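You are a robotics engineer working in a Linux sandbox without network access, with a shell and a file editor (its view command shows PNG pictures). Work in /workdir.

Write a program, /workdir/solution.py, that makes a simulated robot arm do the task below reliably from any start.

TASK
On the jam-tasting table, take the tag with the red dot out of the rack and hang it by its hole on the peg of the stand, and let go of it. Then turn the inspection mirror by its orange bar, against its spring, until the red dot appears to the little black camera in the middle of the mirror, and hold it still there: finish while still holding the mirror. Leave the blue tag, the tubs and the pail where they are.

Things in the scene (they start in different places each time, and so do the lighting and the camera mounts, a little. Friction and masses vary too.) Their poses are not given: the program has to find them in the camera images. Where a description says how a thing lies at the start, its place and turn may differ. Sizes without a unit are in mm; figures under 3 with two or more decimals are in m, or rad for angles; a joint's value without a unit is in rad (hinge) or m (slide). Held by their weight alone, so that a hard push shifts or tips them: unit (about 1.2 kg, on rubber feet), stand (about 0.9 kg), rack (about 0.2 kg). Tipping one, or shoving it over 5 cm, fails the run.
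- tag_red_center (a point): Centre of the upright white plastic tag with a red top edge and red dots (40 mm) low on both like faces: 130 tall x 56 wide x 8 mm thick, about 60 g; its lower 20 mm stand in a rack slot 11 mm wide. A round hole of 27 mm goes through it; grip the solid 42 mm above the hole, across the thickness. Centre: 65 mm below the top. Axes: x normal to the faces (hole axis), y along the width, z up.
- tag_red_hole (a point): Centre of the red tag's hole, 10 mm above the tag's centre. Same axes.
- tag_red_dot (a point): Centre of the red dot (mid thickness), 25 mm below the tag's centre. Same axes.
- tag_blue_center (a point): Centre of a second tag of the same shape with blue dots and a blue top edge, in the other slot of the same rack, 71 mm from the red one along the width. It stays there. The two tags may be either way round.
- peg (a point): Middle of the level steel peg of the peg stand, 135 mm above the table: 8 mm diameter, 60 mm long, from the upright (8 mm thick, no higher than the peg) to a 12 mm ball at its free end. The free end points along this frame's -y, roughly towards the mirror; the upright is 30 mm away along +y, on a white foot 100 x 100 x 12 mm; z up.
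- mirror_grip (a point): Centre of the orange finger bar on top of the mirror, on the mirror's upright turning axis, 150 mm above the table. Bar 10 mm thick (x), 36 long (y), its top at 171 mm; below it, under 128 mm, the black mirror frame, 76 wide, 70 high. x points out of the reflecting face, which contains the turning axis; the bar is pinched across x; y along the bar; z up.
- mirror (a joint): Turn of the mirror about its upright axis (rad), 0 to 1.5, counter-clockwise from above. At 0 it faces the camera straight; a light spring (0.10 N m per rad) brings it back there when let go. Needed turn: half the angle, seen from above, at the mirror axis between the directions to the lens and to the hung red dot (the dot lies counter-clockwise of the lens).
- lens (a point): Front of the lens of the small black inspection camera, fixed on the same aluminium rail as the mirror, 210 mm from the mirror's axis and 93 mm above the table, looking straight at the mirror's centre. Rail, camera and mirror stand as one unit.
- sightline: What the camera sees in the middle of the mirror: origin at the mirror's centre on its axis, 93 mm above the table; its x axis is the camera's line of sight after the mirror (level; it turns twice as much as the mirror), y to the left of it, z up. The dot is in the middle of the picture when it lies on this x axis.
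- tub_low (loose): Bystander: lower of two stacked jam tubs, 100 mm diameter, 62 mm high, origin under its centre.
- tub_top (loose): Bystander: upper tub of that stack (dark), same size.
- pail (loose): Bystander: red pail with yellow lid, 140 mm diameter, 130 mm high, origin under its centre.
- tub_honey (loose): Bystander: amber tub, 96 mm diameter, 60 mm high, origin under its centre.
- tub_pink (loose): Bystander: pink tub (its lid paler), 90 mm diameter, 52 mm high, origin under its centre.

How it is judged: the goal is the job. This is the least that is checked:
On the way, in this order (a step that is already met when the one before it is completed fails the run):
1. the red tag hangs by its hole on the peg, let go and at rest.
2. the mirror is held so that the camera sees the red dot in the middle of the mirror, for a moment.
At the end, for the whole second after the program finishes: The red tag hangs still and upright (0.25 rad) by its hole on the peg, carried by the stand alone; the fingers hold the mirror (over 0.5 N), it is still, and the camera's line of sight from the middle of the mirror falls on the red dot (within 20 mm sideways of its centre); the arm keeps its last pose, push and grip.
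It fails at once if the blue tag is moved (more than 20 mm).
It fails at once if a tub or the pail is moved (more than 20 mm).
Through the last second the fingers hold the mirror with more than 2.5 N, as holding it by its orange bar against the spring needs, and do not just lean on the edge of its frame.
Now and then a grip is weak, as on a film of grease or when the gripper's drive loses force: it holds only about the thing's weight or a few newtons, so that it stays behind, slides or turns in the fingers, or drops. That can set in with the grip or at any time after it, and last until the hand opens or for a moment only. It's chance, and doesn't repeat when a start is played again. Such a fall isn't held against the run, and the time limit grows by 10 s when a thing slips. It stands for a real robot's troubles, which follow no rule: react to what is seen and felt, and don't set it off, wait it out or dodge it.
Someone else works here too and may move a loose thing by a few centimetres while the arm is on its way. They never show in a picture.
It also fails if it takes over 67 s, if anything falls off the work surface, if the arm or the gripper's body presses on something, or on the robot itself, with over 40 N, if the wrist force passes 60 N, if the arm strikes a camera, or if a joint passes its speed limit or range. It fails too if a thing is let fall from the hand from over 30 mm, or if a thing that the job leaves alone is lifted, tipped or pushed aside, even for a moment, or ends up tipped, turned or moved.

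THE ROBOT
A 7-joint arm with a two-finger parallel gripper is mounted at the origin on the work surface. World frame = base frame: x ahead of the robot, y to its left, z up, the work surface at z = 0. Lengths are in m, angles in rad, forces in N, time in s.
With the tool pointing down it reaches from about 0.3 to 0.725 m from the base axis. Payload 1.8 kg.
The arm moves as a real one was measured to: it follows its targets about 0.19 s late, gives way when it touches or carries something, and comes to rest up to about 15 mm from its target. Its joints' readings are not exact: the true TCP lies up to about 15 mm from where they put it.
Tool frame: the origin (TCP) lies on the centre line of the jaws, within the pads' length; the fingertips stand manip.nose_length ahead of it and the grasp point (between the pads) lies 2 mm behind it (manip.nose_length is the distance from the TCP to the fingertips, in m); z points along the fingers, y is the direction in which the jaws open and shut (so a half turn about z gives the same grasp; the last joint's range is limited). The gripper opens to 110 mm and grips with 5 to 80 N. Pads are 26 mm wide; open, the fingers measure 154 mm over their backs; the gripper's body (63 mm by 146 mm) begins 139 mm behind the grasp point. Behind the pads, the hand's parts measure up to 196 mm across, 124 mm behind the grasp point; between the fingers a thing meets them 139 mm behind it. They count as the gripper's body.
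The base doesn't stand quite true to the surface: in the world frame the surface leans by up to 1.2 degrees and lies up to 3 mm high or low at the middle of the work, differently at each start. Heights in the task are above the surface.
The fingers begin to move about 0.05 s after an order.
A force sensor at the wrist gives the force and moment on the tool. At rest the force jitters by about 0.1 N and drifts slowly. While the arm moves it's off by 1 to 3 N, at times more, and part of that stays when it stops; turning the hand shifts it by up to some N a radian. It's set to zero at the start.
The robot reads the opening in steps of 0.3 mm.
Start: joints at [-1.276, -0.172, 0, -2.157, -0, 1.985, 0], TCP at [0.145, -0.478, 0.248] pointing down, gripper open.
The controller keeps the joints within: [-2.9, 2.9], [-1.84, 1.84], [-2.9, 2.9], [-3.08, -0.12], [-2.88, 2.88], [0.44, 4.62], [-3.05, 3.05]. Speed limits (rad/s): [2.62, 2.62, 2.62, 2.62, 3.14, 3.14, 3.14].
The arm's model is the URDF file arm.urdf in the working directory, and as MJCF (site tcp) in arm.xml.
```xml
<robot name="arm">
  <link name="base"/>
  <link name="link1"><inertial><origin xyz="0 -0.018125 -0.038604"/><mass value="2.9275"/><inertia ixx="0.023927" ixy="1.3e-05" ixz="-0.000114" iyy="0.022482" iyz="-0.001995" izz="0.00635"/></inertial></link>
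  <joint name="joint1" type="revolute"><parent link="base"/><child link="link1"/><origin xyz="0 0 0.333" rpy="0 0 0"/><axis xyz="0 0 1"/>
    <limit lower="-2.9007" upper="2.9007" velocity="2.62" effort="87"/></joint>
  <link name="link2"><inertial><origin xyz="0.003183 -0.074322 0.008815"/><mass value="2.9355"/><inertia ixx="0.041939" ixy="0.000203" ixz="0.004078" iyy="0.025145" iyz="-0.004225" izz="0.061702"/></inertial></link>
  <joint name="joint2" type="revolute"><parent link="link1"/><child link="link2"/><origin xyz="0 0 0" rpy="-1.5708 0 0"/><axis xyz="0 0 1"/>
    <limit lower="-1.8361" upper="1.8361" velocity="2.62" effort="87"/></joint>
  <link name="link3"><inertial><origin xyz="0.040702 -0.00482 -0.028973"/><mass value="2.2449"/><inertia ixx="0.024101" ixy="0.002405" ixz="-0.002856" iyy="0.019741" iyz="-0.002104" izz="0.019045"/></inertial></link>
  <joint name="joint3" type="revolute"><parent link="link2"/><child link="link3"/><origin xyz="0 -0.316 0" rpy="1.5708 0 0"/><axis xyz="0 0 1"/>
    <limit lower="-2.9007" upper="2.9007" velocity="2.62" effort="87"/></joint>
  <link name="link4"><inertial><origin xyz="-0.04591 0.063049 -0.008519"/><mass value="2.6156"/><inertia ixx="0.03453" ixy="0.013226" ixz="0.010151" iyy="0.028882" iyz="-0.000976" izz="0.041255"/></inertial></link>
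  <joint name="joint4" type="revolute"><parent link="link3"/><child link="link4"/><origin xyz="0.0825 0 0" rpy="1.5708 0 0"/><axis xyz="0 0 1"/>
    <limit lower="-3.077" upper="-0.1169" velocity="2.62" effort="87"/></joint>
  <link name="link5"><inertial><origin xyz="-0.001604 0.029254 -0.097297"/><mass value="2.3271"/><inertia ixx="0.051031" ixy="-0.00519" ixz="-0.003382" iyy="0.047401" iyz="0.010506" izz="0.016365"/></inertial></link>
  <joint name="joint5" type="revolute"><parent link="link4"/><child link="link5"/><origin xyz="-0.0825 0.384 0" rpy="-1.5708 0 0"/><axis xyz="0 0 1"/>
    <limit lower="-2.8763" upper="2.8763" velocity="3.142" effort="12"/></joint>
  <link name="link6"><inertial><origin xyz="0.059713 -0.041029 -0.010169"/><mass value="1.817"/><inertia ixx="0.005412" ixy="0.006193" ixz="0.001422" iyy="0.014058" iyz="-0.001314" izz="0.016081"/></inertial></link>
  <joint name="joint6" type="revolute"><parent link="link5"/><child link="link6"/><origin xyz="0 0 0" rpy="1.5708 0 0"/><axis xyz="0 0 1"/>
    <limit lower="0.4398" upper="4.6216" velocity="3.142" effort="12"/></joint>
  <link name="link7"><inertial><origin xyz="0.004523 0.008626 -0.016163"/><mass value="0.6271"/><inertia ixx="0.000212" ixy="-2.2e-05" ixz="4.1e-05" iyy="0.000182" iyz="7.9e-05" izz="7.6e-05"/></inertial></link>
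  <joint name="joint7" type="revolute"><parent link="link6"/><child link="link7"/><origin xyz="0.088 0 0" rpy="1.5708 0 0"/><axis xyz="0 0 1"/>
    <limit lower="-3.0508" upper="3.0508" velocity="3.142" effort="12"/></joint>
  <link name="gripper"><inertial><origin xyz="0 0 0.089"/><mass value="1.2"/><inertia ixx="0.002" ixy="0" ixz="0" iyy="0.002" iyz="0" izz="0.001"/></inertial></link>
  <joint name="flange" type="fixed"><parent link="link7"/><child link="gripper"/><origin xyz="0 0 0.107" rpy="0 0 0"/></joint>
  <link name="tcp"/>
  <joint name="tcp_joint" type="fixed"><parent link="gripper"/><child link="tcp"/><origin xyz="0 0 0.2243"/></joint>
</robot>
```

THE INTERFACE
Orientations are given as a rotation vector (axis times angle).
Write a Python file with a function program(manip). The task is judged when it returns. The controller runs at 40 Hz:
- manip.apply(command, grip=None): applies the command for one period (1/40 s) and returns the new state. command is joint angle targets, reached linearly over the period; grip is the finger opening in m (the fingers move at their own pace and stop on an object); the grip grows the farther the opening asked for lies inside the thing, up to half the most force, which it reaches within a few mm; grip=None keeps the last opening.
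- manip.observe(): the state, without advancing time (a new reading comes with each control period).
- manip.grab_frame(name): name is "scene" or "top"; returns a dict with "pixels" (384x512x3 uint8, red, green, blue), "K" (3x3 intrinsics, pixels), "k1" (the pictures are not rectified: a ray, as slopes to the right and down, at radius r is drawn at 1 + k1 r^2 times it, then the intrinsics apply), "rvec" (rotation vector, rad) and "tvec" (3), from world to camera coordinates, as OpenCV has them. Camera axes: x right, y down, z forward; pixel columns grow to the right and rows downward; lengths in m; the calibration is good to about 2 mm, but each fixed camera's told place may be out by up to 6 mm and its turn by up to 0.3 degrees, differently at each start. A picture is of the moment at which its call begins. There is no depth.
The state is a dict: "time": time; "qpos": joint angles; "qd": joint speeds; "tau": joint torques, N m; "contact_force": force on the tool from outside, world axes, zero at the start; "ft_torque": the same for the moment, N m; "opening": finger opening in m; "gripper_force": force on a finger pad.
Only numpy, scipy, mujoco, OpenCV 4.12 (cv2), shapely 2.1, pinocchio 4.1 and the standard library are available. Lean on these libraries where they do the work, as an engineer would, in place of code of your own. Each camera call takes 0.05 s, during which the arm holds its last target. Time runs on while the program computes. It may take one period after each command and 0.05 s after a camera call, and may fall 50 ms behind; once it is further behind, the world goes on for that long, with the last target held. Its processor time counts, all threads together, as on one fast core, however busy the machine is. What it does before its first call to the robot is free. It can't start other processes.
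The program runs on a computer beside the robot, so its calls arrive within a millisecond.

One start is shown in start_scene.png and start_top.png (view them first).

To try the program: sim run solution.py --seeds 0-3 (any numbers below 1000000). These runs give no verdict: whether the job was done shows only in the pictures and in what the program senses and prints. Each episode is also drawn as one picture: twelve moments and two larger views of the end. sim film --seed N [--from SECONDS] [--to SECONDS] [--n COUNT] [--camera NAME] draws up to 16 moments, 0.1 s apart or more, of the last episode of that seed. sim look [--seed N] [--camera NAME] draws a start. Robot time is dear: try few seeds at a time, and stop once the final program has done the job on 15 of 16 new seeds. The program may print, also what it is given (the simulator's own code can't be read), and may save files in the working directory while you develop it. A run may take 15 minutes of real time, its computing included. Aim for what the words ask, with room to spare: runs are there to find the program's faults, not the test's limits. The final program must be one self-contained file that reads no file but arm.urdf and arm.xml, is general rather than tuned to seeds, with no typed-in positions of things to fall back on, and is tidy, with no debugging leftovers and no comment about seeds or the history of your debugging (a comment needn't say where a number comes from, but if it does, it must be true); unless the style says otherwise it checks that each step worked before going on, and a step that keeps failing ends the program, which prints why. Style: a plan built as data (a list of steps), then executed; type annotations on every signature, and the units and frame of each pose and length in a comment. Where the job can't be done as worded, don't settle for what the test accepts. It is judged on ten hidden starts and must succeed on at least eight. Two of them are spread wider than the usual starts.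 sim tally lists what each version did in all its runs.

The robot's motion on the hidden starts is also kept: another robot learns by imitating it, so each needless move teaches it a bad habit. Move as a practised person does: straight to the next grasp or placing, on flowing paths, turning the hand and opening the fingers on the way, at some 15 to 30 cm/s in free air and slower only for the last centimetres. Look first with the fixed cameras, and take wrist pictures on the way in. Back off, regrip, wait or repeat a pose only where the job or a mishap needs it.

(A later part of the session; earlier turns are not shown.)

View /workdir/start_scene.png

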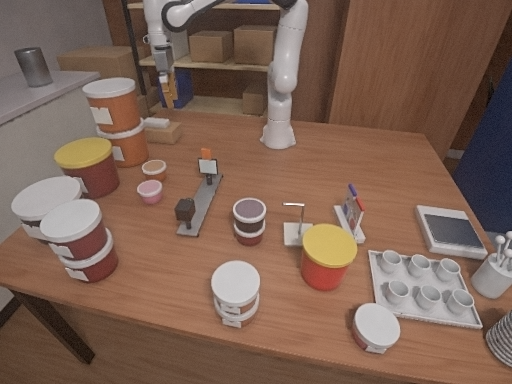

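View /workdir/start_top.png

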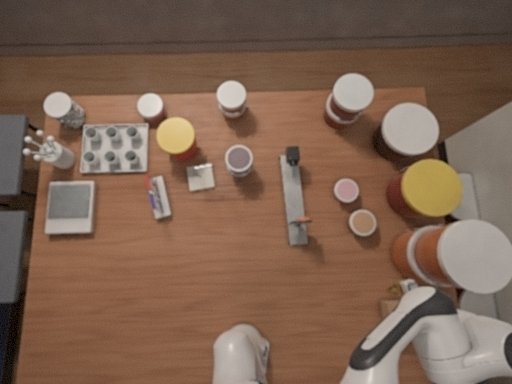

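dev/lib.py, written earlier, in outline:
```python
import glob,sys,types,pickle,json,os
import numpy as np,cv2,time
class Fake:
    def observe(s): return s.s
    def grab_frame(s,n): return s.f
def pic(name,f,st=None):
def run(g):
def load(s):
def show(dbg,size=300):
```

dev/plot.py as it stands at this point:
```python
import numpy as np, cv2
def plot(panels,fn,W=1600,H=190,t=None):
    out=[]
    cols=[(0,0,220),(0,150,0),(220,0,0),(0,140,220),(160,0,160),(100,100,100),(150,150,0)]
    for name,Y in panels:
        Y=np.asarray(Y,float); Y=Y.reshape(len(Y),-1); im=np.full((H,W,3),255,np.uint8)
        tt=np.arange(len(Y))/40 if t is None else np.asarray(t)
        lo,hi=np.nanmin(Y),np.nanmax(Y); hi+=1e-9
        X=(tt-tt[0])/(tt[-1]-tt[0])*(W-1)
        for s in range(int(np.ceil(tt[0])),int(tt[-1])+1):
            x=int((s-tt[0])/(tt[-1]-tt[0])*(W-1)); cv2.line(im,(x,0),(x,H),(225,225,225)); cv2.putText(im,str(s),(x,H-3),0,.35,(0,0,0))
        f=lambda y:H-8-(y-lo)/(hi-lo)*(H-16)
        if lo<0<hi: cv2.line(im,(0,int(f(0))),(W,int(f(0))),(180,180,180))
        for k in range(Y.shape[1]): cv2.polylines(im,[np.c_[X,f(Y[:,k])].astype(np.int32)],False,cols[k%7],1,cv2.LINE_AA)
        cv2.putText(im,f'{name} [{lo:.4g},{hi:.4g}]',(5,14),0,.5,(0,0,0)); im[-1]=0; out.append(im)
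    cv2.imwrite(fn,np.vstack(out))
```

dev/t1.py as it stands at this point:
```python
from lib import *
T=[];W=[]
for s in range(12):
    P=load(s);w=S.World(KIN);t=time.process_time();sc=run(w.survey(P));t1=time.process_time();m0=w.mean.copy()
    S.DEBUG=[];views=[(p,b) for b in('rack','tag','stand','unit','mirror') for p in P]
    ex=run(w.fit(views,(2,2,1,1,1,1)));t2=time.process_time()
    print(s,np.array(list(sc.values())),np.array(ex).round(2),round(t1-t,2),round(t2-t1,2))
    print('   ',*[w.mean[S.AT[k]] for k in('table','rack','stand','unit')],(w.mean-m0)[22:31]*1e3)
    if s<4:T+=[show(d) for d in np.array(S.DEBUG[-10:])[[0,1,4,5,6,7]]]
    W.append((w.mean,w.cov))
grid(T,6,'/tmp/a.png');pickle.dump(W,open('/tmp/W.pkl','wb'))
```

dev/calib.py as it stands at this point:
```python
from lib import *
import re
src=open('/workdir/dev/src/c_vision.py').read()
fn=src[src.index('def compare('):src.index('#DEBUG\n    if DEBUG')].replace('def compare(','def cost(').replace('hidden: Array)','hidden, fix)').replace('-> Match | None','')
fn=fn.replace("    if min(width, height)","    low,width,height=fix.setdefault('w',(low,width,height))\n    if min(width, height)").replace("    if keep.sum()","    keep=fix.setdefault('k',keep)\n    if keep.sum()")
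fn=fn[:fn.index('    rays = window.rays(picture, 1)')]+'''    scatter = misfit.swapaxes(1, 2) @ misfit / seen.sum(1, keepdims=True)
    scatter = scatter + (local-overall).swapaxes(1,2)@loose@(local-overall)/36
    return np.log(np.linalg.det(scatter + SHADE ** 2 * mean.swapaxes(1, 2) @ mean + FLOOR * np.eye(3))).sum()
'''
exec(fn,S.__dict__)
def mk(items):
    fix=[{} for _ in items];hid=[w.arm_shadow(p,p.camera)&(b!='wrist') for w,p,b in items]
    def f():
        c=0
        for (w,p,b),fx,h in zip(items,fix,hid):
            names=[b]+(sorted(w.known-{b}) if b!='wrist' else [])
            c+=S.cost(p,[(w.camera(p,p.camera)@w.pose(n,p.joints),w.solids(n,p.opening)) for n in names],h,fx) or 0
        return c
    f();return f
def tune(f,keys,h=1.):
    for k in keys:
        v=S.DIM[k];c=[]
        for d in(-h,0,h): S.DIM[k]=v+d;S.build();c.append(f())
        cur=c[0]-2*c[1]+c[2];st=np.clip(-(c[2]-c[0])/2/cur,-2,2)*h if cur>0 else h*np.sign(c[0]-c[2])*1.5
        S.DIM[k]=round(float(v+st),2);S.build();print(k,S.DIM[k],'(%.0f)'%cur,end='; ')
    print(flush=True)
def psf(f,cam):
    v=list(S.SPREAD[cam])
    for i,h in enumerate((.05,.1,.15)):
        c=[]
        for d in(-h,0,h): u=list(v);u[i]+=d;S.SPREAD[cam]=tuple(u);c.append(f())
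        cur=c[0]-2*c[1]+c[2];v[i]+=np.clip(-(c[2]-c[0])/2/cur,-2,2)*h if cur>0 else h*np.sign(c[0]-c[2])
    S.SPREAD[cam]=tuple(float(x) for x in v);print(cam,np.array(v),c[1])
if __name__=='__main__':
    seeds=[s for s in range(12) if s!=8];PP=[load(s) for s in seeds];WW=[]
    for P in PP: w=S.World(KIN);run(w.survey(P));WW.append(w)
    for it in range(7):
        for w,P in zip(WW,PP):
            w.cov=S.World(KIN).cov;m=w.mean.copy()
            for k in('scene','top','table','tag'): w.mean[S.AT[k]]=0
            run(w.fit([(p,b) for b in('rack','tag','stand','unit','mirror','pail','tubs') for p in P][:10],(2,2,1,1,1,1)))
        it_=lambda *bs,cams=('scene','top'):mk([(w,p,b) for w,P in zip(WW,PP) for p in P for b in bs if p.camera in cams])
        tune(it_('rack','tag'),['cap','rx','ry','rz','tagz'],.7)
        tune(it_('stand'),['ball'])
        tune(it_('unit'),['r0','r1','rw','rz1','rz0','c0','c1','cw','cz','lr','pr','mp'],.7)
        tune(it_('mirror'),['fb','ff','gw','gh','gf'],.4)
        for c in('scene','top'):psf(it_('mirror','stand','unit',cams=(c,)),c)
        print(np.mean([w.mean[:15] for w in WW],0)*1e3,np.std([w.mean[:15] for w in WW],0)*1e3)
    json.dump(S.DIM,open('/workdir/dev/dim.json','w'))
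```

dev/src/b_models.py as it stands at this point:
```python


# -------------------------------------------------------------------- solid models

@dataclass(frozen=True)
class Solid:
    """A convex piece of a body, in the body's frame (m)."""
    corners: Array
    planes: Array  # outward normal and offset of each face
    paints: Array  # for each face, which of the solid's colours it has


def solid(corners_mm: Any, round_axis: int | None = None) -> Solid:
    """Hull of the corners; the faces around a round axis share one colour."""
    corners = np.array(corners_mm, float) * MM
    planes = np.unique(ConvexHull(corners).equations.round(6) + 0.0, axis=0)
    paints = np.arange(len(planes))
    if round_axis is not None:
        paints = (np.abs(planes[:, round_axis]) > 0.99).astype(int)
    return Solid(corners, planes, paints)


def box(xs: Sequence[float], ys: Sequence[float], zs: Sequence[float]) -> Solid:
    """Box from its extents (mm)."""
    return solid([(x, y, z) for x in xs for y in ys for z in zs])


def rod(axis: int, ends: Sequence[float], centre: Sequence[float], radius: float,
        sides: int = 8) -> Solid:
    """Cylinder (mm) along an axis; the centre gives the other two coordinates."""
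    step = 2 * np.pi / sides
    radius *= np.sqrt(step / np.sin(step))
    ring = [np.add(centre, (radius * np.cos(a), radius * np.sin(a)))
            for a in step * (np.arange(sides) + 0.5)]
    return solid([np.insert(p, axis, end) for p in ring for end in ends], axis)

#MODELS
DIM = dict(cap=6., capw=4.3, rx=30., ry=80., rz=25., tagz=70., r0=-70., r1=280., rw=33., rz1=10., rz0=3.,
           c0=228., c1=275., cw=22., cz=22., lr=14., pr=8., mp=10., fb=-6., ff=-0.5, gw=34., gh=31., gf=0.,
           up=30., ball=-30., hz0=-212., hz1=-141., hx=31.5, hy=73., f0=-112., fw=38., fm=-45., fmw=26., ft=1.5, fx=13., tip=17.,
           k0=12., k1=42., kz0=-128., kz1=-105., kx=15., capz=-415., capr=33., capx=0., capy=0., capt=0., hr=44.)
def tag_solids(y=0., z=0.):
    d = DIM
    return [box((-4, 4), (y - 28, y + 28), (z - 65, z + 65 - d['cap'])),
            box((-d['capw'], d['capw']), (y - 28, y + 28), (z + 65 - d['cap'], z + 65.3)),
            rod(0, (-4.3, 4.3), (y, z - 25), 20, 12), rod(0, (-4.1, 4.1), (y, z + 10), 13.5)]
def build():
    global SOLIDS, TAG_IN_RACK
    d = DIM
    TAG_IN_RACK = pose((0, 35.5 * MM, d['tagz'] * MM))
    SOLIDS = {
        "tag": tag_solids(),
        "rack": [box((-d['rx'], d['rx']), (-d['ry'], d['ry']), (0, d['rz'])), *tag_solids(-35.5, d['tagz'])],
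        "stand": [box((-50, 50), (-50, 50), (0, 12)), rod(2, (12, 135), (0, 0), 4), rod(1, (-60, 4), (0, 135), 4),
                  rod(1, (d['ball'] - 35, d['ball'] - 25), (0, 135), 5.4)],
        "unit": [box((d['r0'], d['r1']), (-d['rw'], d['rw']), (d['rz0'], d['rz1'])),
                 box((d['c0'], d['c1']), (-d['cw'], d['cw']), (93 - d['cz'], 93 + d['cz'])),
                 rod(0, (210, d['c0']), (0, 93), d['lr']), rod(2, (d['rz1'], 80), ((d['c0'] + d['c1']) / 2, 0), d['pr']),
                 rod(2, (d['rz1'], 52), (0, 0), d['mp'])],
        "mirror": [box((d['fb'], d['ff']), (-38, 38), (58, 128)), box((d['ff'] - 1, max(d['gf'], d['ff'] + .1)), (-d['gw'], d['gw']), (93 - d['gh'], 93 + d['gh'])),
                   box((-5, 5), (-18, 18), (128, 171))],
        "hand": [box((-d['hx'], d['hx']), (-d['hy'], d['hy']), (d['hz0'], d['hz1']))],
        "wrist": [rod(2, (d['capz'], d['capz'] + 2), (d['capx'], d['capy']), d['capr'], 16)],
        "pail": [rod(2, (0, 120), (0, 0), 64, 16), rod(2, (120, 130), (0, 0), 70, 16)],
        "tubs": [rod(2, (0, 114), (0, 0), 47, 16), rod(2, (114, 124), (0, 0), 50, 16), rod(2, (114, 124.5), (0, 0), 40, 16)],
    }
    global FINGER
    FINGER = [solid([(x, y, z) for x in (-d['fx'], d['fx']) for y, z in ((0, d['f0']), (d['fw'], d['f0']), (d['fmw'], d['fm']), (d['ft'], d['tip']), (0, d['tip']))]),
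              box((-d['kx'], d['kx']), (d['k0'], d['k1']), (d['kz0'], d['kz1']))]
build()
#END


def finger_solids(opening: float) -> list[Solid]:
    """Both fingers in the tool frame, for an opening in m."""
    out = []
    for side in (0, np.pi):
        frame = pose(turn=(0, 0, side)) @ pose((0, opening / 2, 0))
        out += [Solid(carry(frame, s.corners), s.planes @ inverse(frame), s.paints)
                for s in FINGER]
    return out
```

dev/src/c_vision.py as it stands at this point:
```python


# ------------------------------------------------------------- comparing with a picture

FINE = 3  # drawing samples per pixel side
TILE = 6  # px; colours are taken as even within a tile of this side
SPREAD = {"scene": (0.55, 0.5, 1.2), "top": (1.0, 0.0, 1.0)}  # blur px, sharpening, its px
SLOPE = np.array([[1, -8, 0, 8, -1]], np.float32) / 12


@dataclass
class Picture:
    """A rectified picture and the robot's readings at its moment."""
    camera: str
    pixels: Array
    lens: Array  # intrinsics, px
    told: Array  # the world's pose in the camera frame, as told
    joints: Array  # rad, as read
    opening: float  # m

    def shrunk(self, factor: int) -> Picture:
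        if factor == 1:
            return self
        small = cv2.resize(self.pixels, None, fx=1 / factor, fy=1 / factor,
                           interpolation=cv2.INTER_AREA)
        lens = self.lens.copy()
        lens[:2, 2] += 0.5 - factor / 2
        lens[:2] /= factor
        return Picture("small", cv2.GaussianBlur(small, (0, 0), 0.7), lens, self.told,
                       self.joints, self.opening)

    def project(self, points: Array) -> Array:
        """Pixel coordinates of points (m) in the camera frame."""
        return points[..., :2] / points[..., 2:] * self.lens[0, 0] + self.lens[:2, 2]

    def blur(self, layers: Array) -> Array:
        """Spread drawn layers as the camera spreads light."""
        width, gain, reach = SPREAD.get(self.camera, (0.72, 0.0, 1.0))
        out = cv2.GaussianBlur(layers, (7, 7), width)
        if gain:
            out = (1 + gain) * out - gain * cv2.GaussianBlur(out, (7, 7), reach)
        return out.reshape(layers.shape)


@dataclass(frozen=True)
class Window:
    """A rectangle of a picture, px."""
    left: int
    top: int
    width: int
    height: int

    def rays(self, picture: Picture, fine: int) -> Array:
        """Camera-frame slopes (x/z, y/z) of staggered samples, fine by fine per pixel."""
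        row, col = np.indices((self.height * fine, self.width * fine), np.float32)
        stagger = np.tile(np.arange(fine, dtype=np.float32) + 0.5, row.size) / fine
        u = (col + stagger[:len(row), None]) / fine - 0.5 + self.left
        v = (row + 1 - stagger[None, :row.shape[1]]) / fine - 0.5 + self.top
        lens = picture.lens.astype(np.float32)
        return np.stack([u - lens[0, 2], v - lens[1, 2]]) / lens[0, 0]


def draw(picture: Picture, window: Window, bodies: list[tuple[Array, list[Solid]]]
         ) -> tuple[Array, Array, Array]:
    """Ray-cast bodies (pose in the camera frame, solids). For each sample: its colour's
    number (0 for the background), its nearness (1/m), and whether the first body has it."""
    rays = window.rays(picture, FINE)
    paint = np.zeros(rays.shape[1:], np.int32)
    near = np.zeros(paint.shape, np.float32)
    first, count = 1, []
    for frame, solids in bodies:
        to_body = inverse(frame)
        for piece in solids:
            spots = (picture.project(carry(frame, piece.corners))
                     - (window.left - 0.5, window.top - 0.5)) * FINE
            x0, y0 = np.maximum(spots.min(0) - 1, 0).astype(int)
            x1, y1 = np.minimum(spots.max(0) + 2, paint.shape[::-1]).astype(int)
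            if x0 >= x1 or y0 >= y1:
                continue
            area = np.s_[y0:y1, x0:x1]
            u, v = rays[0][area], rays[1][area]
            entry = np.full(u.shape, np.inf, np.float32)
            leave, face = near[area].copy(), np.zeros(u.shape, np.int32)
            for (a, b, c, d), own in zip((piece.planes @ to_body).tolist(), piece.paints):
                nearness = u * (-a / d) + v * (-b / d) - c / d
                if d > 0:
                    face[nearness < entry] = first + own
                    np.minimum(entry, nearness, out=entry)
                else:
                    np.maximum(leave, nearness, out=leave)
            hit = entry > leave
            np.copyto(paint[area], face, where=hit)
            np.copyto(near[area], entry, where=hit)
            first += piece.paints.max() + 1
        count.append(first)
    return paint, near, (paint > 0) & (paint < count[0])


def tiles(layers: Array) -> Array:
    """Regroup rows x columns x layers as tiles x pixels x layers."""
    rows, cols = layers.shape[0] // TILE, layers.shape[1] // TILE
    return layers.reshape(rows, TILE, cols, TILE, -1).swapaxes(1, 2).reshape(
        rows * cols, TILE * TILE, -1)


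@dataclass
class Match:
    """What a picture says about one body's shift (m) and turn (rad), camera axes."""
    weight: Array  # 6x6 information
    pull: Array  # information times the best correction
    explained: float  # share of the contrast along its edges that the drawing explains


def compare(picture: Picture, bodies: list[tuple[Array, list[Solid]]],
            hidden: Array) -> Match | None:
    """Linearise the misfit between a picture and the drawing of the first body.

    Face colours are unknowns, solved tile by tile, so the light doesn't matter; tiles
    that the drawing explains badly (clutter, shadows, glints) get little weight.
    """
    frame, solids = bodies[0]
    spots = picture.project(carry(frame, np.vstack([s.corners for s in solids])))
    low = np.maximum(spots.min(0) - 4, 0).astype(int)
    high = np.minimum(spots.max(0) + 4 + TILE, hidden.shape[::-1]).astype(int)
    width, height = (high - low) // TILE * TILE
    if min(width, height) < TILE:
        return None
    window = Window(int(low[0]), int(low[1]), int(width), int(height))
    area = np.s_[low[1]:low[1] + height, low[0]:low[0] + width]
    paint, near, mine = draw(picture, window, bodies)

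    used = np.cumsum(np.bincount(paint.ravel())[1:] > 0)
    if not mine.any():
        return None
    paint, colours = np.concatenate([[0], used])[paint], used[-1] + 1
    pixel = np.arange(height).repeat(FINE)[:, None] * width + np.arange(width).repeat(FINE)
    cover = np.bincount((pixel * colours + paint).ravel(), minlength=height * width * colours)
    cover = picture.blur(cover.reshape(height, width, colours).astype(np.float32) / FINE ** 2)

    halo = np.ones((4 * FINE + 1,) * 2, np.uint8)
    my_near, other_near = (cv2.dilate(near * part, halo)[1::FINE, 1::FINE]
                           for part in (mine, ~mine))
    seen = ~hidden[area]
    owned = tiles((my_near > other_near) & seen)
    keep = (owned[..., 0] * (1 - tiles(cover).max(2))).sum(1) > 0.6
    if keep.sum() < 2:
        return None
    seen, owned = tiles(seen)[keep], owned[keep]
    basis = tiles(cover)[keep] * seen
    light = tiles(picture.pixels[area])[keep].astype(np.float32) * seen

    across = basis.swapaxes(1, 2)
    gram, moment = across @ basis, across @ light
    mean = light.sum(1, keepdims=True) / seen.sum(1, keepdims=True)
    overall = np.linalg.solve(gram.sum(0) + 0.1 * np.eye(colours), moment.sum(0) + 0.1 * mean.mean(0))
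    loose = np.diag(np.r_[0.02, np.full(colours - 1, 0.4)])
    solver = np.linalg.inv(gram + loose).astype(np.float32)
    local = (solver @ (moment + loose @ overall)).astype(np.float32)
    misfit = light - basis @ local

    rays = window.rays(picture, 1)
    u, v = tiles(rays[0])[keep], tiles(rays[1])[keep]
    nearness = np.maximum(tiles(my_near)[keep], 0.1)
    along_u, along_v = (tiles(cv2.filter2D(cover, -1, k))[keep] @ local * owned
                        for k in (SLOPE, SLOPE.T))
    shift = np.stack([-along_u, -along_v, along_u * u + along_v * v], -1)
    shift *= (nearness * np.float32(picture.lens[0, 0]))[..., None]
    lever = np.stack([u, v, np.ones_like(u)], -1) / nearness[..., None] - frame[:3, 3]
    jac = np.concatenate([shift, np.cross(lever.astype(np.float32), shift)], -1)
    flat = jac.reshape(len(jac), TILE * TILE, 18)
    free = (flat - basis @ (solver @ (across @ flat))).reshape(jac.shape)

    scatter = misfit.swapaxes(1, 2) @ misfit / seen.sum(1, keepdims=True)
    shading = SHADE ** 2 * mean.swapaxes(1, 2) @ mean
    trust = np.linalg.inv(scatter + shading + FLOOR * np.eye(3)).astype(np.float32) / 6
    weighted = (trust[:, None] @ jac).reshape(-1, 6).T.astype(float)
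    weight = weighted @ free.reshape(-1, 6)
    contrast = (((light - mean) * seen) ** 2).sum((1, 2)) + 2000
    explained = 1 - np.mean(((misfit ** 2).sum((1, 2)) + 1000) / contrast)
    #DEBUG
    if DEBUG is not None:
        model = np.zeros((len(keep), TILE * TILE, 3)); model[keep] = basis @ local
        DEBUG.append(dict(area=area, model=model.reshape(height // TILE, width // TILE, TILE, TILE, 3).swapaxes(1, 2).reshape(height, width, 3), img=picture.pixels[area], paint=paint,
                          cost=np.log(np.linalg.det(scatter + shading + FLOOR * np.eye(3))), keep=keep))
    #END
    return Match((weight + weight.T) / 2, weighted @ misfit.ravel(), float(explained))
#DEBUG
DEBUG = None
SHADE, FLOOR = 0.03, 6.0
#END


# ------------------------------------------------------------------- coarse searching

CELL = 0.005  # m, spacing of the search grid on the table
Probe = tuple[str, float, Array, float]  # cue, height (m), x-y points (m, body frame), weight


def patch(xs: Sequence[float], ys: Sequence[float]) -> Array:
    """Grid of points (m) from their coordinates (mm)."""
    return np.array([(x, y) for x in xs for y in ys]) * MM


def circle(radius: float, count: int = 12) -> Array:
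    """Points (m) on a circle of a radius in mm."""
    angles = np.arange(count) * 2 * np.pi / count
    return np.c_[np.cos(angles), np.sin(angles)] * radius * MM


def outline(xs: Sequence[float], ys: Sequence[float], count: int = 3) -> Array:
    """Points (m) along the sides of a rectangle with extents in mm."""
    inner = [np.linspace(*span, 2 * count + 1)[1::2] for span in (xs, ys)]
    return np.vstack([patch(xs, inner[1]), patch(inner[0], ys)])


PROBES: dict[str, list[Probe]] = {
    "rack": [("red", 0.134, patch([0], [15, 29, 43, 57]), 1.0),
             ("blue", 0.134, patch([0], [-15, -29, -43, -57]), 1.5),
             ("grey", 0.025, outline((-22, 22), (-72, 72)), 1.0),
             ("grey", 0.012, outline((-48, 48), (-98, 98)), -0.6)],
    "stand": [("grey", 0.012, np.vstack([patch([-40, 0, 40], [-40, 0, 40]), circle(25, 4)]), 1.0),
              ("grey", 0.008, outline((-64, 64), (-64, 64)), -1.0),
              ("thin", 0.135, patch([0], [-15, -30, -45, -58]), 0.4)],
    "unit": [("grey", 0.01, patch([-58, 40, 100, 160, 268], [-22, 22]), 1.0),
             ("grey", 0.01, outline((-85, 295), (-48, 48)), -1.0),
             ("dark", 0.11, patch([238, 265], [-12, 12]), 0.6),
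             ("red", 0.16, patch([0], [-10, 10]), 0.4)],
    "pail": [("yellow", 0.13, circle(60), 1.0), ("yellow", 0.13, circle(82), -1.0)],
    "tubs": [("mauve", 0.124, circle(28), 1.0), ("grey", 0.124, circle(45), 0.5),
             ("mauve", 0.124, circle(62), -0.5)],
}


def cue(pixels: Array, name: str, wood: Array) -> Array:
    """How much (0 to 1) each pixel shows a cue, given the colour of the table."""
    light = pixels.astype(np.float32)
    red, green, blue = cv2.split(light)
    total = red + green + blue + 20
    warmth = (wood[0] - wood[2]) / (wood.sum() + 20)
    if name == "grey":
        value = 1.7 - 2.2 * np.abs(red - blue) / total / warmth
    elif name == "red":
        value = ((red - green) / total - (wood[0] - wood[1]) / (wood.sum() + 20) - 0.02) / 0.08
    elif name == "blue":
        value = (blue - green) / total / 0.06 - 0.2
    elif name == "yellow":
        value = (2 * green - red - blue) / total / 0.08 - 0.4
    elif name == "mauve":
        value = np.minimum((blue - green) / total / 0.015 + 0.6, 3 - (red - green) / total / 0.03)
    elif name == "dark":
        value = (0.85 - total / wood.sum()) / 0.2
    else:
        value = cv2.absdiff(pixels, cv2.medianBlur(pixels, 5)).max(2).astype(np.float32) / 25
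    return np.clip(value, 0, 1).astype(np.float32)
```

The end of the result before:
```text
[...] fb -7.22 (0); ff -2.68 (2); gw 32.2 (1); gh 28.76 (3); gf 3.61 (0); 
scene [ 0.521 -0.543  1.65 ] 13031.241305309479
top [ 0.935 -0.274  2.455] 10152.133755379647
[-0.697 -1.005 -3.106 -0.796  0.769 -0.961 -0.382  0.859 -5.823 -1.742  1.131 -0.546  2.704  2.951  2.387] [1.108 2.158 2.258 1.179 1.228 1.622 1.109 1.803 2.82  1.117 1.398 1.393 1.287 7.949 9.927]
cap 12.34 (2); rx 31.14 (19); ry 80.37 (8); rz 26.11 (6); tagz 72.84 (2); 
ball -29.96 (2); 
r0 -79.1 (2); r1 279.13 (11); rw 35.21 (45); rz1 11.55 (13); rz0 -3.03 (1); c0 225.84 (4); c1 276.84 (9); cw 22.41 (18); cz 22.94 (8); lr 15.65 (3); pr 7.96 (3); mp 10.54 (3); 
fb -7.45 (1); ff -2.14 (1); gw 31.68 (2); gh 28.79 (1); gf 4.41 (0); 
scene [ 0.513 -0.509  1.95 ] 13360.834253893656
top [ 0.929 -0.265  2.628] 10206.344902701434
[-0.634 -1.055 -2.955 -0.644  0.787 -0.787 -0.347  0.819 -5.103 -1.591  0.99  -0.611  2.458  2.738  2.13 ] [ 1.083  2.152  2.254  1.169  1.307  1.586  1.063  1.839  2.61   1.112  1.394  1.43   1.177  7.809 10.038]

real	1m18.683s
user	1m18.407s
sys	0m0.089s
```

```bash
cd /workdir; rm dev/dim.json; cat > /tmp/esf.py <<'E'
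import sys;sys.path.insert(0,'/workdir/dev')
from lib import *
from scipy.optimize import least_squares
from scipy.special import ndtr
from plot import plot
pan=[]
for s in (0,2,5,7,9,10):
  P=load(s);w=S.World(KIN);run(w.survey(P));run(w.fit([(p,b) for b in('rack','stand','unit') for p in P],(2,2,1,1,1,1)))
  for p in P:
    e=[(-.05,-.04,.012),(-.05,-.01,.012)] if p.camera=='scene' else [(-.04,.05,.012),(.04,.05,.012)]
    if p.camera=='scene': e=[(.06,-.035,.012),(.15,-.035,.012)]
    a,b=p.project(S.carry(w.camera(p,p.camera)@w.pose('unit' if p.camera=='scene' else 'stand'),e))
    if p.camera=='scene': a,b=p.project(S.carry(w.camera(p,p.camera)@w.pose('stand'),[(-.04,-.05,.012),(.04,-.05,.012)]))
    L=np.linalg.norm(b-a);t=(b-a)/L;n=np.array([-t[1],t[0]]);v,u=np.indices(p.pixels.shape[:2]);d=np.stack([u,v],-1)-a
    m=(d@t>0)&(d@t<L)&(abs(d@n)<5);x=d[m]@n;al=d[m]@t-L/2;Y=p.pixels[m].astype(float)
    for ch,y in(('Y',Y@[.3,.59,.11]),('C',Y[:,0]-Y[:,2])):
        f=lambda k:k[0]+k[1]*((1+k[5])*ndtr((x-k[2]-k[3]*al)/k[4])-k[5]*ndtr((x-k[2]-k[3]*al)/np.hypot(k[4],1.2)))-y
        r=least_squares(f,[y.mean(),0,0,0,.8,0]);print(s,p.camera,ch,r.x,r.fun.std().round(1))
E
python /tmp/esf.py
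```

```text
0 scene Y [186.354 -54.755  -0.954  -0.045   1.15    7.031] 6.9
0 scene C [12.703 52.045  0.242  0.011  3.061  8.946] 2.3
0 top Y [134.407  58.2    -0.225  -0.023   1.229   2.99 ] 3.7
0 top C [ 78.088 -58.831  -0.774  -0.035   2.005  -0.604] 1.0
2 scene Y [193.571 -76.504  -0.441   0.011   0.676   1.764] 7.1
2 scene C [ 8.763 64.333  0.285  0.015  1.837 -0.659] 1.2
2 top Y [123.348  67.895  -0.151   0.009   1.152   2.145] 3.9
2 top C [ 76.527 -56.971  -0.761  -0.012   2.163   0.28 ] 0.9
5 scene Y [   168.688     -0.015     -2.927     -0.459      4.04  272977.182] 30.7
5 scene C [12.408 52.914  2.275  0.363  2.601  3.712] 4.8
5 top Y [102.047  83.075   0.068   0.011   1.092   1.598] 3.5
5 top C [ 61.186 -44.825  -0.652  -0.004   1.765  -0.927] 0.8
7 scene Y [195.315 -91.174  -0.223   0.003   0.676   1.03 ] 3.8
7 scene C [14.464 45.273  0.571  0.017  2.729  4.68 ] 1.3
7 top Y [ 72.735 127.99    0.366   0.271   2.615  -0.563] 18.1
7 top C [ 63.813 -46.782  -2.362  -0.198   2.241  -3.039] 1.8
9 scene Y [185.156 -69.336  -0.39    0.003   0.743   3.341] 8.4
9 scene C [ 7.783 60.683  0.492  0.077  2.382  1.302] 2.0
9 top Y [114.043  66.946   0.044   0.002   1.155   2.3  ] 3.0
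9 top C [ 72.884 -49.607  -0.657   0.021   1.824  -1.071] 0.9
10 scene Y [189.344 -64.655  -0.56   -0.004   0.451   1.37 ] 5.4
10 scene C [ 8.892 59.959  0.041  0.037  1.892 -0.62 ] 1.9
10 top Y [125.829  60.869   0.119   0.003   1.199   2.703] 3.1
10 top C [ 76.339 -55.553  -0.557  -0.006   1.655  -1.2  ] 0.7
```

```bash
cd /workdir; cat > /tmp/esf.py <<'E'
import sys;sys.path.insert(0,'/workdir/dev')
from lib import *
from scipy.optimize import least_squares
from scipy.special import ndtr
T=[]
for s in (2,7,9,10,0,4):
  P=load(s);w=S.World(KIN);run(w.survey(P));run(w.fit([(p,b) for b in('rack','stand','unit') for p in P],(2,2,1,1,1,1)))
  for p in P:
    b,e=('stand',[(-.05,.02,.012),(-.05,.042,.012)]) if p.camera=='scene' else ('unit',[(.05,-.035,.012),(.17,-.035,.012)])
    if p.camera=='scene': b,e='stand',[(-.05,-.043,.012),(-.05,-.005,.012)]
    a,b=p.project(S.carry(w.camera(p,p.camera)@w.pose(b),e))
    L=np.linalg.norm(b-a);t=(b-a)/L;n=np.array([-t[1],t[0]]);v,u=np.indices(p.pixels.shape[:2]);d=np.stack([u,v],-1)-a
    m=(d@t>0)&(d@t<L)&(abs(d@n)<7);x=d[m]@n;Y=p.pixels[m].astype(float)
    im=np.full((400,400,3),255,np.uint8)
    for k in range(-7,8):cv2.line(im,(200+k*28,0),(200+k*28,400),(220,220,220) if k else (0,0,0))
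    for c,y in(((0,0,0),Y@[.3,.59,.11]),((0,0,255),Y[:,0]-Y[:,2])):
        for xx,yy in zip(x,y):cv2.circle(im,(int(200+xx*28),int(390-yy*1.6)),2,c,-1)
    cv2.putText(im,f'{s}{p.camera}',(5,20),0,.6,(255,0,0));T.append(im)
grid(T,4,'/tmp/a.png')
E
python /tmp/esf.py
```

View /tmp/a.png

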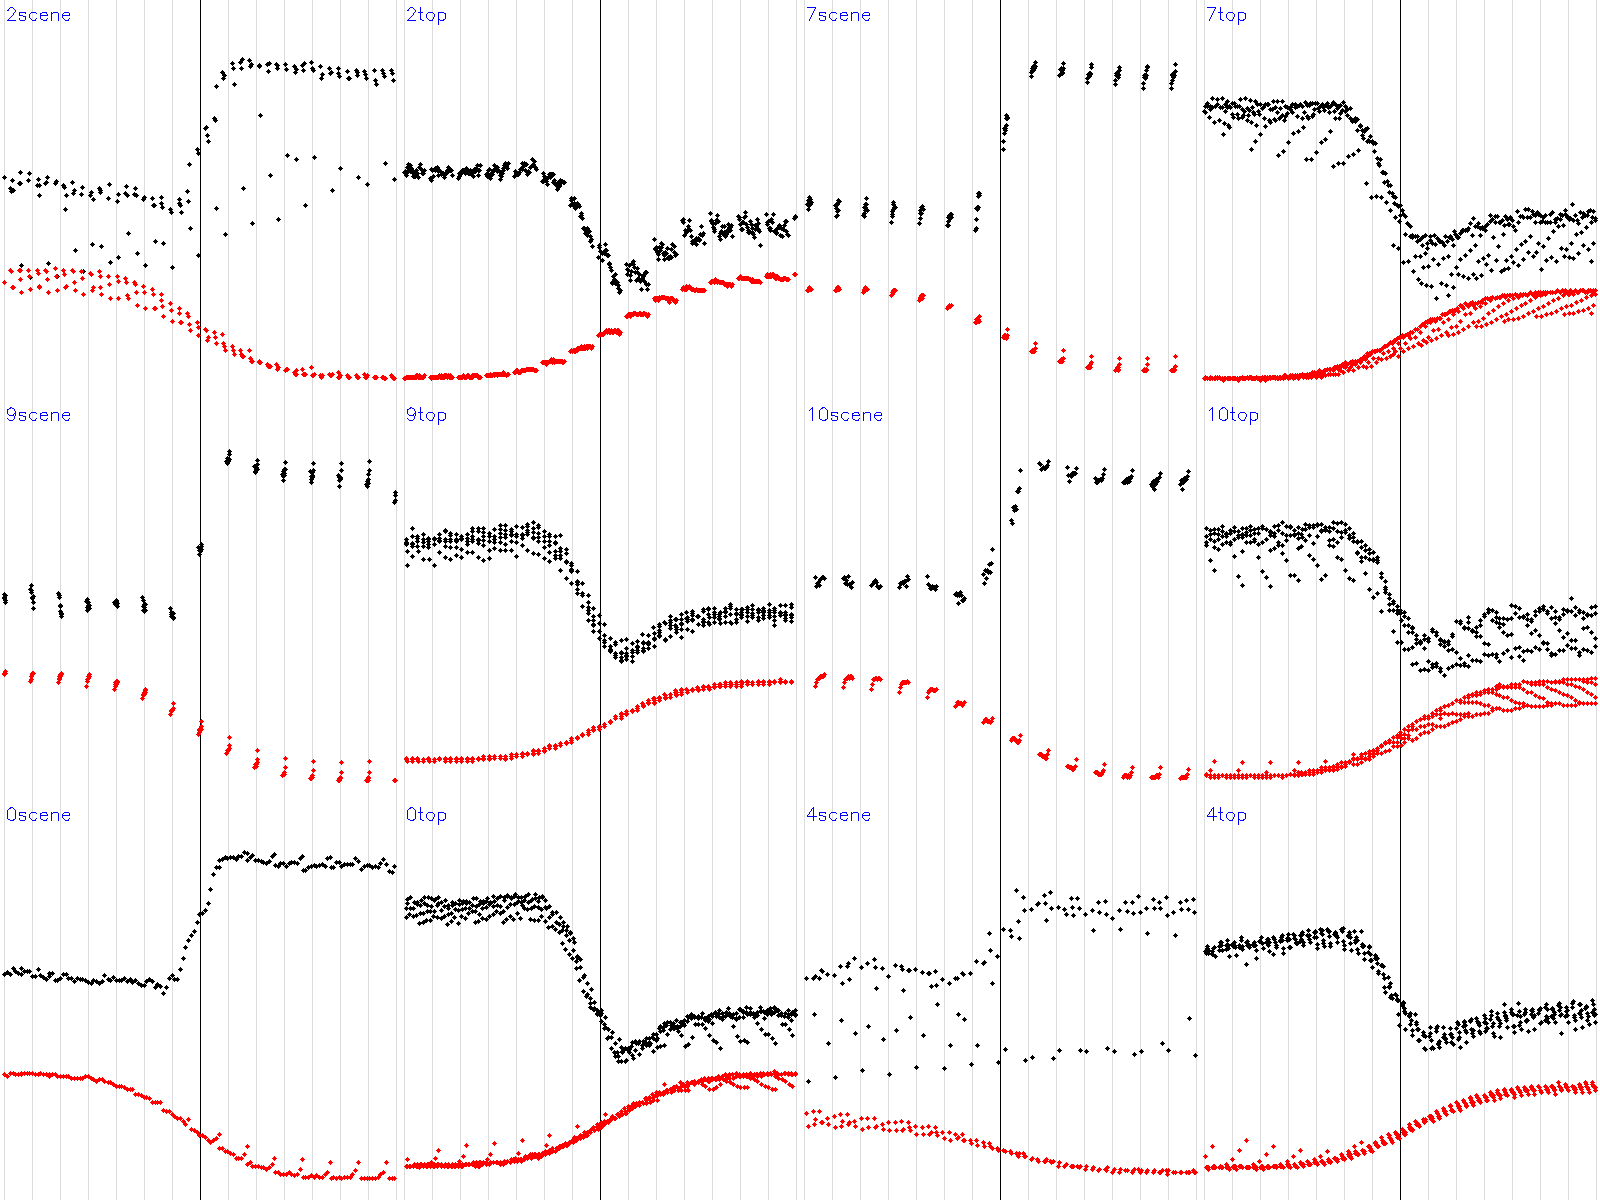

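```bash
cd /workdir; python - <<'E'
f='dev/src/c_vision.py';s=open(f).read()
s=s.replace(s[s.index('SPREAD = '):s.index('SLOPE =')],'''# Blur (px) of brightness and of hue; "small" is any shrunk picture.
SPREAD = {"scene": (0.5, 2.0), "top": (0.9, 2.1), "small": (0.72, 1.2)}
BANDS = (np.array([[0.3], [0.59], [0.11]], np.float32),  # RGB to brightness, and to hue
         np.array([[0.7, 0.5], [0.0, -1.0], [-0.7, 0.5]], np.float32))
''')
s=s.replace(s[s.index('\n    def blur('):s.index('\n\n@dataclass(frozen=True)\nclass Window')],'')
a=s.index('def compare(');b=s.index('# ------------------------------------------------------------------- coarse')
s=s[:a]+'''def paint_tiles(basis: Array, light: Array, seen: Array, stiffness: float
                ) -> tuple[Array, Array, Array]:
    """Least-squares colours of each face in each tile, held near the face's overall
    colour. Returns them, each tile's solver matrix and each tile's mean light."""
    count = basis.shape[2]
    gram, moment = basis.swapaxes(1, 2) @ basis, basis.swapaxes(1, 2) @ light
    mean = light.sum(1, keepdims=True) / seen.sum(1, keepdims=True)
    overall = np.linalg.solve(gram.sum(0) + RIDGE * np.eye(count), moment.sum(0) + RIDGE * mean.mean(0))
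    hold = np.diag(np.r_[0.05, np.ones(count - 1)]) * stiffness
    solver = np.linalg.inv(gram + hold)
    local = solver @ (moment + hold @ overall)
    return local.astype(np.float32), solver.astype(np.float32), mean


def compare(picture: Picture, bodies: list[tuple[Array, list[Solid]]],
            hidden: Array) -> Match | None:
    """Linearise the misfit between a picture and the drawing of the first body.

    Face colours are unknowns, solved tile by tile, so the light doesn't matter; tiles
    that the drawing explains badly (clutter, shadows, glints) get little weight.
    """
    frame, solids = bodies[0]
    spots = picture.project(carry(frame, np.vstack([s.corners for s in solids])))
    low = np.maximum(spots.min(0) - 4, 0).astype(int)
    high = np.minimum(spots.max(0) + 4 + TILE, hidden.shape[::-1]).astype(int)
    width, height = (high - low) // TILE * TILE
    if min(width, height) < TILE:
        return None
    window = Window(int(low[0]), int(low[1]), int(width), int(height))
    area = np.s_[low[1]:low[1] + height, low[0]:low[0] + width]
    paint, near, mine = draw(picture, window, bodies)
    if not mine.any():
        return None

    used = np.cumsum(np.bincount(paint.ravel())[1:] > 0)
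    paint, count = np.concatenate([[0], used])[paint], used[-1] + 1
    pixel = np.arange(height).repeat(FINE)[:, None] * width + np.arange(width).repeat(FINE)
    sharp = np.bincount((pixel * count + paint).ravel(), minlength=height * width * count)
    sharp = sharp.reshape(height, width, count).astype(np.float32) / FINE ** 2

    halo = np.ones((4 * FINE + 1,) * 2, np.uint8)
    my_near, other_near = (cv2.dilate(near * part, halo)[1::FINE, 1::FINE]
                           for part in (mine, ~mine))
    owned = tiles((my_near > other_near) & ~hidden[area])
    keep = (owned[..., 0] * (1 - tiles(sharp).max(2))).sum(1) > 0.3
    if keep.sum() < 2:
        return None
    seen, owned = tiles(~hidden[area])[keep], owned[keep]

    # How far (px) each pixel's point moves along u and v when the body shifts or turns.
    u, v = (tiles(slope)[keep][..., 0] for slope in window.rays(picture, 1))
    nearness, one = np.maximum(tiles(my_near)[keep], 0.1), np.ones_like(u)
    lever = (np.stack([u, v, one], -1) / nearness - frame[:3, 3])[:, :, None]
    shift = np.stack([np.stack([one, 0 * one, -u], -1), np.stack([0 * one, one, -v], -1)], 2)
    shift = shift * (nearness * owned * picture.lens[0, 0])[..., None]
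    flow = np.concatenate([shift, np.cross(lever, shift)], -1).astype(np.float32)

    weight, pull, left, contrast = np.zeros((6, 6)), np.zeros(6), 500.0, 1000.0
    for band, spread, (stiffness, floor) in zip(BANDS, SPREAD[picture.camera], LOOSE):
        cover = cv2.GaussianBlur(sharp, (0, 0), spread, borderType=cv2.BORDER_REPLICATE)
        basis = tiles(cover)[keep] * seen
        light = tiles(picture.pixels[area])[keep] @ band * seen
        local, solver, mean = paint_tiles(basis, light, seen, stiffness)
        misfit = light - basis @ local
        squares = (misfit ** 2).sum((1, 2))
        #COST
        slope = np.stack([tiles(cv2.filter2D(cover, -1, k))[keep] @ local for k in (SLOPE, SLOPE.T)], -1)
        jac = -(slope @ flow).reshape(len(flow), TILE * TILE, -1)
        free = jac - basis @ (solver @ (basis.swapaxes(1, 2) @ jac))
        trust = 1 / (squares / seen.sum((1, 2)) + floor) / (3 + 4 * spread ** 2)
        weighted = (jac * trust[:, None, None]).reshape(-1, 6).T
        weight += weighted @ free.reshape(-1, 6)
        pull += weighted @ misfit.ravel()
        left, contrast = left + squares, contrast + (((light - mean) * seen) ** 2).sum((1, 2))
    #DEBUG
    if DEBUG is not None:
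        DEBUG.append(dict(area=area, img=picture.pixels[area], paint=paint, keep=keep))
    #END
    return Match((weight + weight.T) / 2, pull, float(1 - np.mean(left / contrast)))
#DEBUG
DEBUG = None
RIDGE = 0.1
LOOSE = ((0.4, 12.0), (1.0, 3.0))
#END


'''+s[b:]
open(f,'w').write(s)
f='dev/src/b_models.py';s=open(f).read()
s=s.replace("cap=6.,","sk=4., cap=10.,").replace("rx=30., ry=80., rz=25., tagz=70., r0=-70., r1=280., rw=33., rz1=10., rz0=3.","rx=31., ry=80., rz=26., tagz=71., r0=-80., r1=280., rw=35., rz1=12., rz0=0.").replace("c0=228., c1=275., cw=22., cz=22., lr=14.","c0=226., c1=276., cw=22.5, cz=23., lr=15.5")
s=s.replace("    global FINGER","""    k = d['sk']
    if k > 0:
        SOLIDS['rack'].append(box((-d['rx']-k, d['rx']+k), (-d['ry']-k, d['ry']+k), (0, .1)))
        SOLIDS['stand'].append(box((-50-k, 50+k), (-50-k, 50+k), (0, .1)))
        SOLIDS['unit'].append(box((d['r0']-k, d['r1']+k), (-d['rw']-k, d['rw']+k), (0, .1)))
    global FINGER""")
open(f,'w').write(s)
f='dev/calib.py';s=open(f).read()
a=s.index("fn=src[");b=s.index("exec(fn")
s=s[:a]+'''fn=src[src.index('def compare('):src.index('        #COST')].replace('def compare(','def cost(').replace('hidden: Array)','hidden, fix)').replace('-> Match | None','')
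fn=fn.replace("    if min(width, height)","    total=0;low,width,height=fix.setdefault('w',(low,width,height))\\n    if min(width, height)").replace("    if keep.sum()","    keep=fix.setdefault('k',keep)\\n    if keep.sum()")
fn+="        total+=np.log(squares/seen.sum((1,2))+floor).sum()*band.shape[1]/(3+4*spread**2)*4\\n    return total\\n"
'''+s[b:]
s=s.replace("        for c in('scene','top'):psf(it_('mirror','stand','unit',cams=(c,)),c)\n","").replace("['ball']","['sk']").replace("'rz0',","").replace("range(7)","range(5)")
open(f,'w').write(s)
E
cat > dev/t2.py <<'E'
from lib import *
# agreement between the two cameras, each fitting the things alone with the jointly fitted calibration
seeds=[s for s in range(12) if s!=8];PP=[load(s) for s in seeds];W0=[]
import copy
for P in PP: w=S.World(KIN);run(w.survey(P));W0.append(w)
def ev(label):
  R=[];MM=[]
  for P,w0 in zip(PP,W0):
    w=copy.copy(w0);w.mean=w0.mean.copy();run(w.fit([(p,b) for b in('rack','tag','stand','unit','mirror') for p in P],(2,2,1,1,1,1)));r=[];MM.append(w.mean[:15])
    for p in P:
        v=copy.copy(w);v.mean=w.mean.copy();v.cov=np.eye(len(w.mean))*1e-12
        for b in('rack','stand','unit'):v.loosen(b,[.01,.01,.1])
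        v.loosen('mirror',[1e-5]);run(v.fit([(p,b) for b in('rack','tag','stand','unit')],(1,1,1)))
        v.loosen('mirror',[.05]);run(v.fit([(p,'mirror')],(1,1,1,1)))
        r.append(np.r_[v.mean[22:31],v.mean[S.AT['mirror']]])
    R.append(np.r_[(r[0]-r[1])[:9],r[0][9]])
  R=np.array(R)*1e3;print(label,'\n mean',R.mean(0).round(1),'\n std ',R.std(0).round(1),'\n',(np.mean(MM,0)*1e3).round(1))
if __name__=='__main__':
  for sk in(0,4,7):
    S.DIM['sk']=sk;S.build()
    for S.RIDGE in(.1,1.): ev((sk,S.RIDGE))
E
export OMP_NUM_THREADS=1; python dev/t2.py; python dev/calib.py
```

```text
(0, 0.1) 
 mean [  0.    0.4  -1.    0.6  -0.2   0.3  -0.4  -0.1   3.6 -15.5] 
 std  [ 0.7  0.5  5.8  0.7  0.4  8.7  1.   0.8  3.3 18.9] 
 [-0.9  0.  -1.9  0.1  1.4 -0.8 -0.6  0.4 -2.9 -0.1  0.9 -1.2  1.3  4.9  3.7]
(0, 1.0) 
 mean [  0.    0.3  -1.6   0.6  -0.1   0.8  -0.4  -0.1   3.3 -18.3] 
 std  [ 0.7  0.4  6.1  0.5  0.3  8.7  0.6  0.7  3.1 18.4] 
 [-0.8 -0.2 -2.  -0.1  1.3 -0.7 -0.6  0.3 -2.8 -0.3  0.8 -1.1  1.3  5.2  4.4]
(4, 0.1) 
 mean [ -0.    0.6  -2.3   0.5  -0.2   1.2  -0.5  -0.6   2.9 -19.6] 
 std  [ 0.6  0.5  6.   0.7  0.3  8.8  0.7  0.6  3.8 21.2] 
 [-0.7  0.3 -1.  -0.1  1.2 -0.8 -0.6 -0.1 -3.9  0.1  0.8 -0.9  1.4  4.6  4.3]
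(4, 1.0) 
 mean [ -0.1   0.6  -2.3   0.6  -0.   -0.6  -0.4  -0.5   2.7 -19. ] 
 std  [ 0.5  0.5  7.1  0.5  0.3  8.1  0.4  0.4  3.6 21. ] 
 [-0.6 -0.  -1.5 -0.4  1.  -0.6 -0.4 -0.  -4.2 -0.4  0.7 -0.8  1.7  4.7  5.3]
(7, 0.1) 
 mean [  0.    0.5  -1.5   0.4  -0.4   0.4  -0.5  -0.1   3.  -22.3] 
 std  [ 0.4  0.5  5.6  0.7  0.3  8.8  0.5  0.5  3.7 23.5] 
 [-0.9  0.2 -1.  -0.2  1.3 -0.9 -0.7 -0.1 -3.7  0.1  0.9 -1.1  1.4  4.3  3.9]
(7, 1.0) 
 mean [  0.    0.5  -3.8   0.4  -0.2  -0.5  -0.2  -0.2   2.7 -18.9] 
 std  [ 0.4  0.5  6.4  0.5  0.2  9.   0.4  0.5  3.3 20.9] 
 [-0.8  0.1 -1.5 -0.3  1.3 -0.8 -0.6  0.  -4.5 -0.2  0.9 -1.1  1.7  4.5  4.6]
cap 9.82 (5); rx 30.53 (26); ry 80.19 (10); rz 25.98 (10); tagz 71.21 (7); 
sk 6.0 (4); 
r0 -79.72 (3); r1 280.05 (9); rw 35.06 (49); rz1 11.66 (17); c0 226.58 (3); c1 277.4 (6); cw 22.43 (27); cz 23.18 (11); lr 14.72 (2); pr 8.22 (4); mp 10.74 (5); 
fb -5.51 (0); ff -1.3 (1); gw 33.8 (4); gh 30.91 (4); gf 0.14 (2); 
[-0.739  0.297 -0.988 -0.143  1.193 -0.763 -0.552 -0.053 -3.9    0.111  0.766 -0.945  1.381  4.587  4.344] [1.238 2.402 2.435 1.116 1.19  1.075 1.114 1.835 2.394 1.125 1.027 0.963 1.151 8.471 9.395]
cap 9.78 (5); rx 30.4 (21); ry 80.36 (7); rz 26.05 (10); tagz 71.28 (10); 
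sk 7.4 (6); 
r0 -79.62 (3); r1 280.09 (8); rw 34.98 (63); rz1 11.54 (20); c0 226.96 (3); c1 277.72 (9); cw 22.29 (24); cz 23.21 (11); lr 14.76 (3); pr 8.47 (3); mp 10.84 (5); 
fb -6.01 (1); ff -2.1 (0); gw 33.68 (2); gh 30.73 (3); gf 0.41 (1); 
[-0.685  0.021 -0.901 -0.074  1.141 -0.77  -0.572  0.092 -3.239 -0.015  0.778 -0.876  1.209  4.182  3.449] [1.006 2.572 2.256 1.134 1.346 1.075 0.882 1.812 2.914 1.259 1.23  0.915 1.236 8.344 9.566]
cap 9.81 (4); rx 30.45 (21); ry 80.45 (9); rz 26.15 (10); tagz 71.33 (9); 
sk 8.29 (4); 
r0 -79.57 (3); r1 279.88 (7); rw 34.88 (64); rz1 11.57 (17); c0 226.75 (4); c1 277.74 (10); cw 22.24 (23); cz 23.2 (12); lr 14.79 (2); pr 8.4 (2); mp 10.74 (6); 
fb -6.61 (-0); ff -2.26 (4); gw 33.34 (1); gh 30.1 (1); gf 0.58 (2); 
[-0.619 -0.184 -0.817 -0.172  1.036 -0.802 -0.582  0.032 -2.818 -0.157  0.803 -0.759  1.11   3.838  2.851] [0.948 2.574 2.499 1.151 1.474 1.105 0.845 1.961 3.212 1.282 1.231 1.106 1.412 8.546 9.795]
cap 9.89 (5); rx 30.45 (20); ry 80.4 (10); rz 26.27 (11); tagz 71.42 (8); 
sk 8.71 (5); 
r0 -79.62 (2); r1 279.63 (7); rw 34.84 (63); rz1 11.6 (16); c0 226.8 (2); c1 277.57 (6); cw 22.27 (22); cz 23.15 (9); lr 14.85 (2); pr 8.54 (3); mp 10.64 (6); 
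fb -6.61 (0); ff -2.56 (2); gw 33.35 (2); gh 30.15 (3); gf 0.28 (1); 
[-0.489 -0.312 -0.944 -0.189  0.898 -0.661 -0.45   0.045 -2.548 -0.282  0.702 -0.656  1.081  3.814  2.529] [ 0.964  2.567  2.728  1.151  1.54   1.119  0.895  2.078  3.51   1.373  1.166  1.265  1.58   8.477 10.175]
cap 10.02 (5); rx 30.4 (22); ry 80.42 (8); rz 26.27 (10); tagz 71.5 (9); 
sk 8.68 (3); 
r0 -79.69 (3); r1 279.32 (7); rw 34.84 (62); rz1 11.52 (18); c0 226.54 (3); c1 277.4 (8); cw 22.26 (22); cz 23.07 (7); lr 14.85 (2); pr 8.54 (3); mp 10.61 (7); 
fb -6.99 (0); ff -2.82 (4); gw 33.38 (2); gh 30.13 (1); gf 0.27 (1); 
[-0.45  -0.348 -1.137 -0.198  0.797 -0.699 -0.401  0.128 -2.63  -0.351  0.729 -0.532  1.15   3.668  1.971] [ 0.978  2.546  2.853  1.131  1.593  1.116  0.907  2.149  3.663  1.348  1.18   1.325  1.658  8.401 10.259]
```

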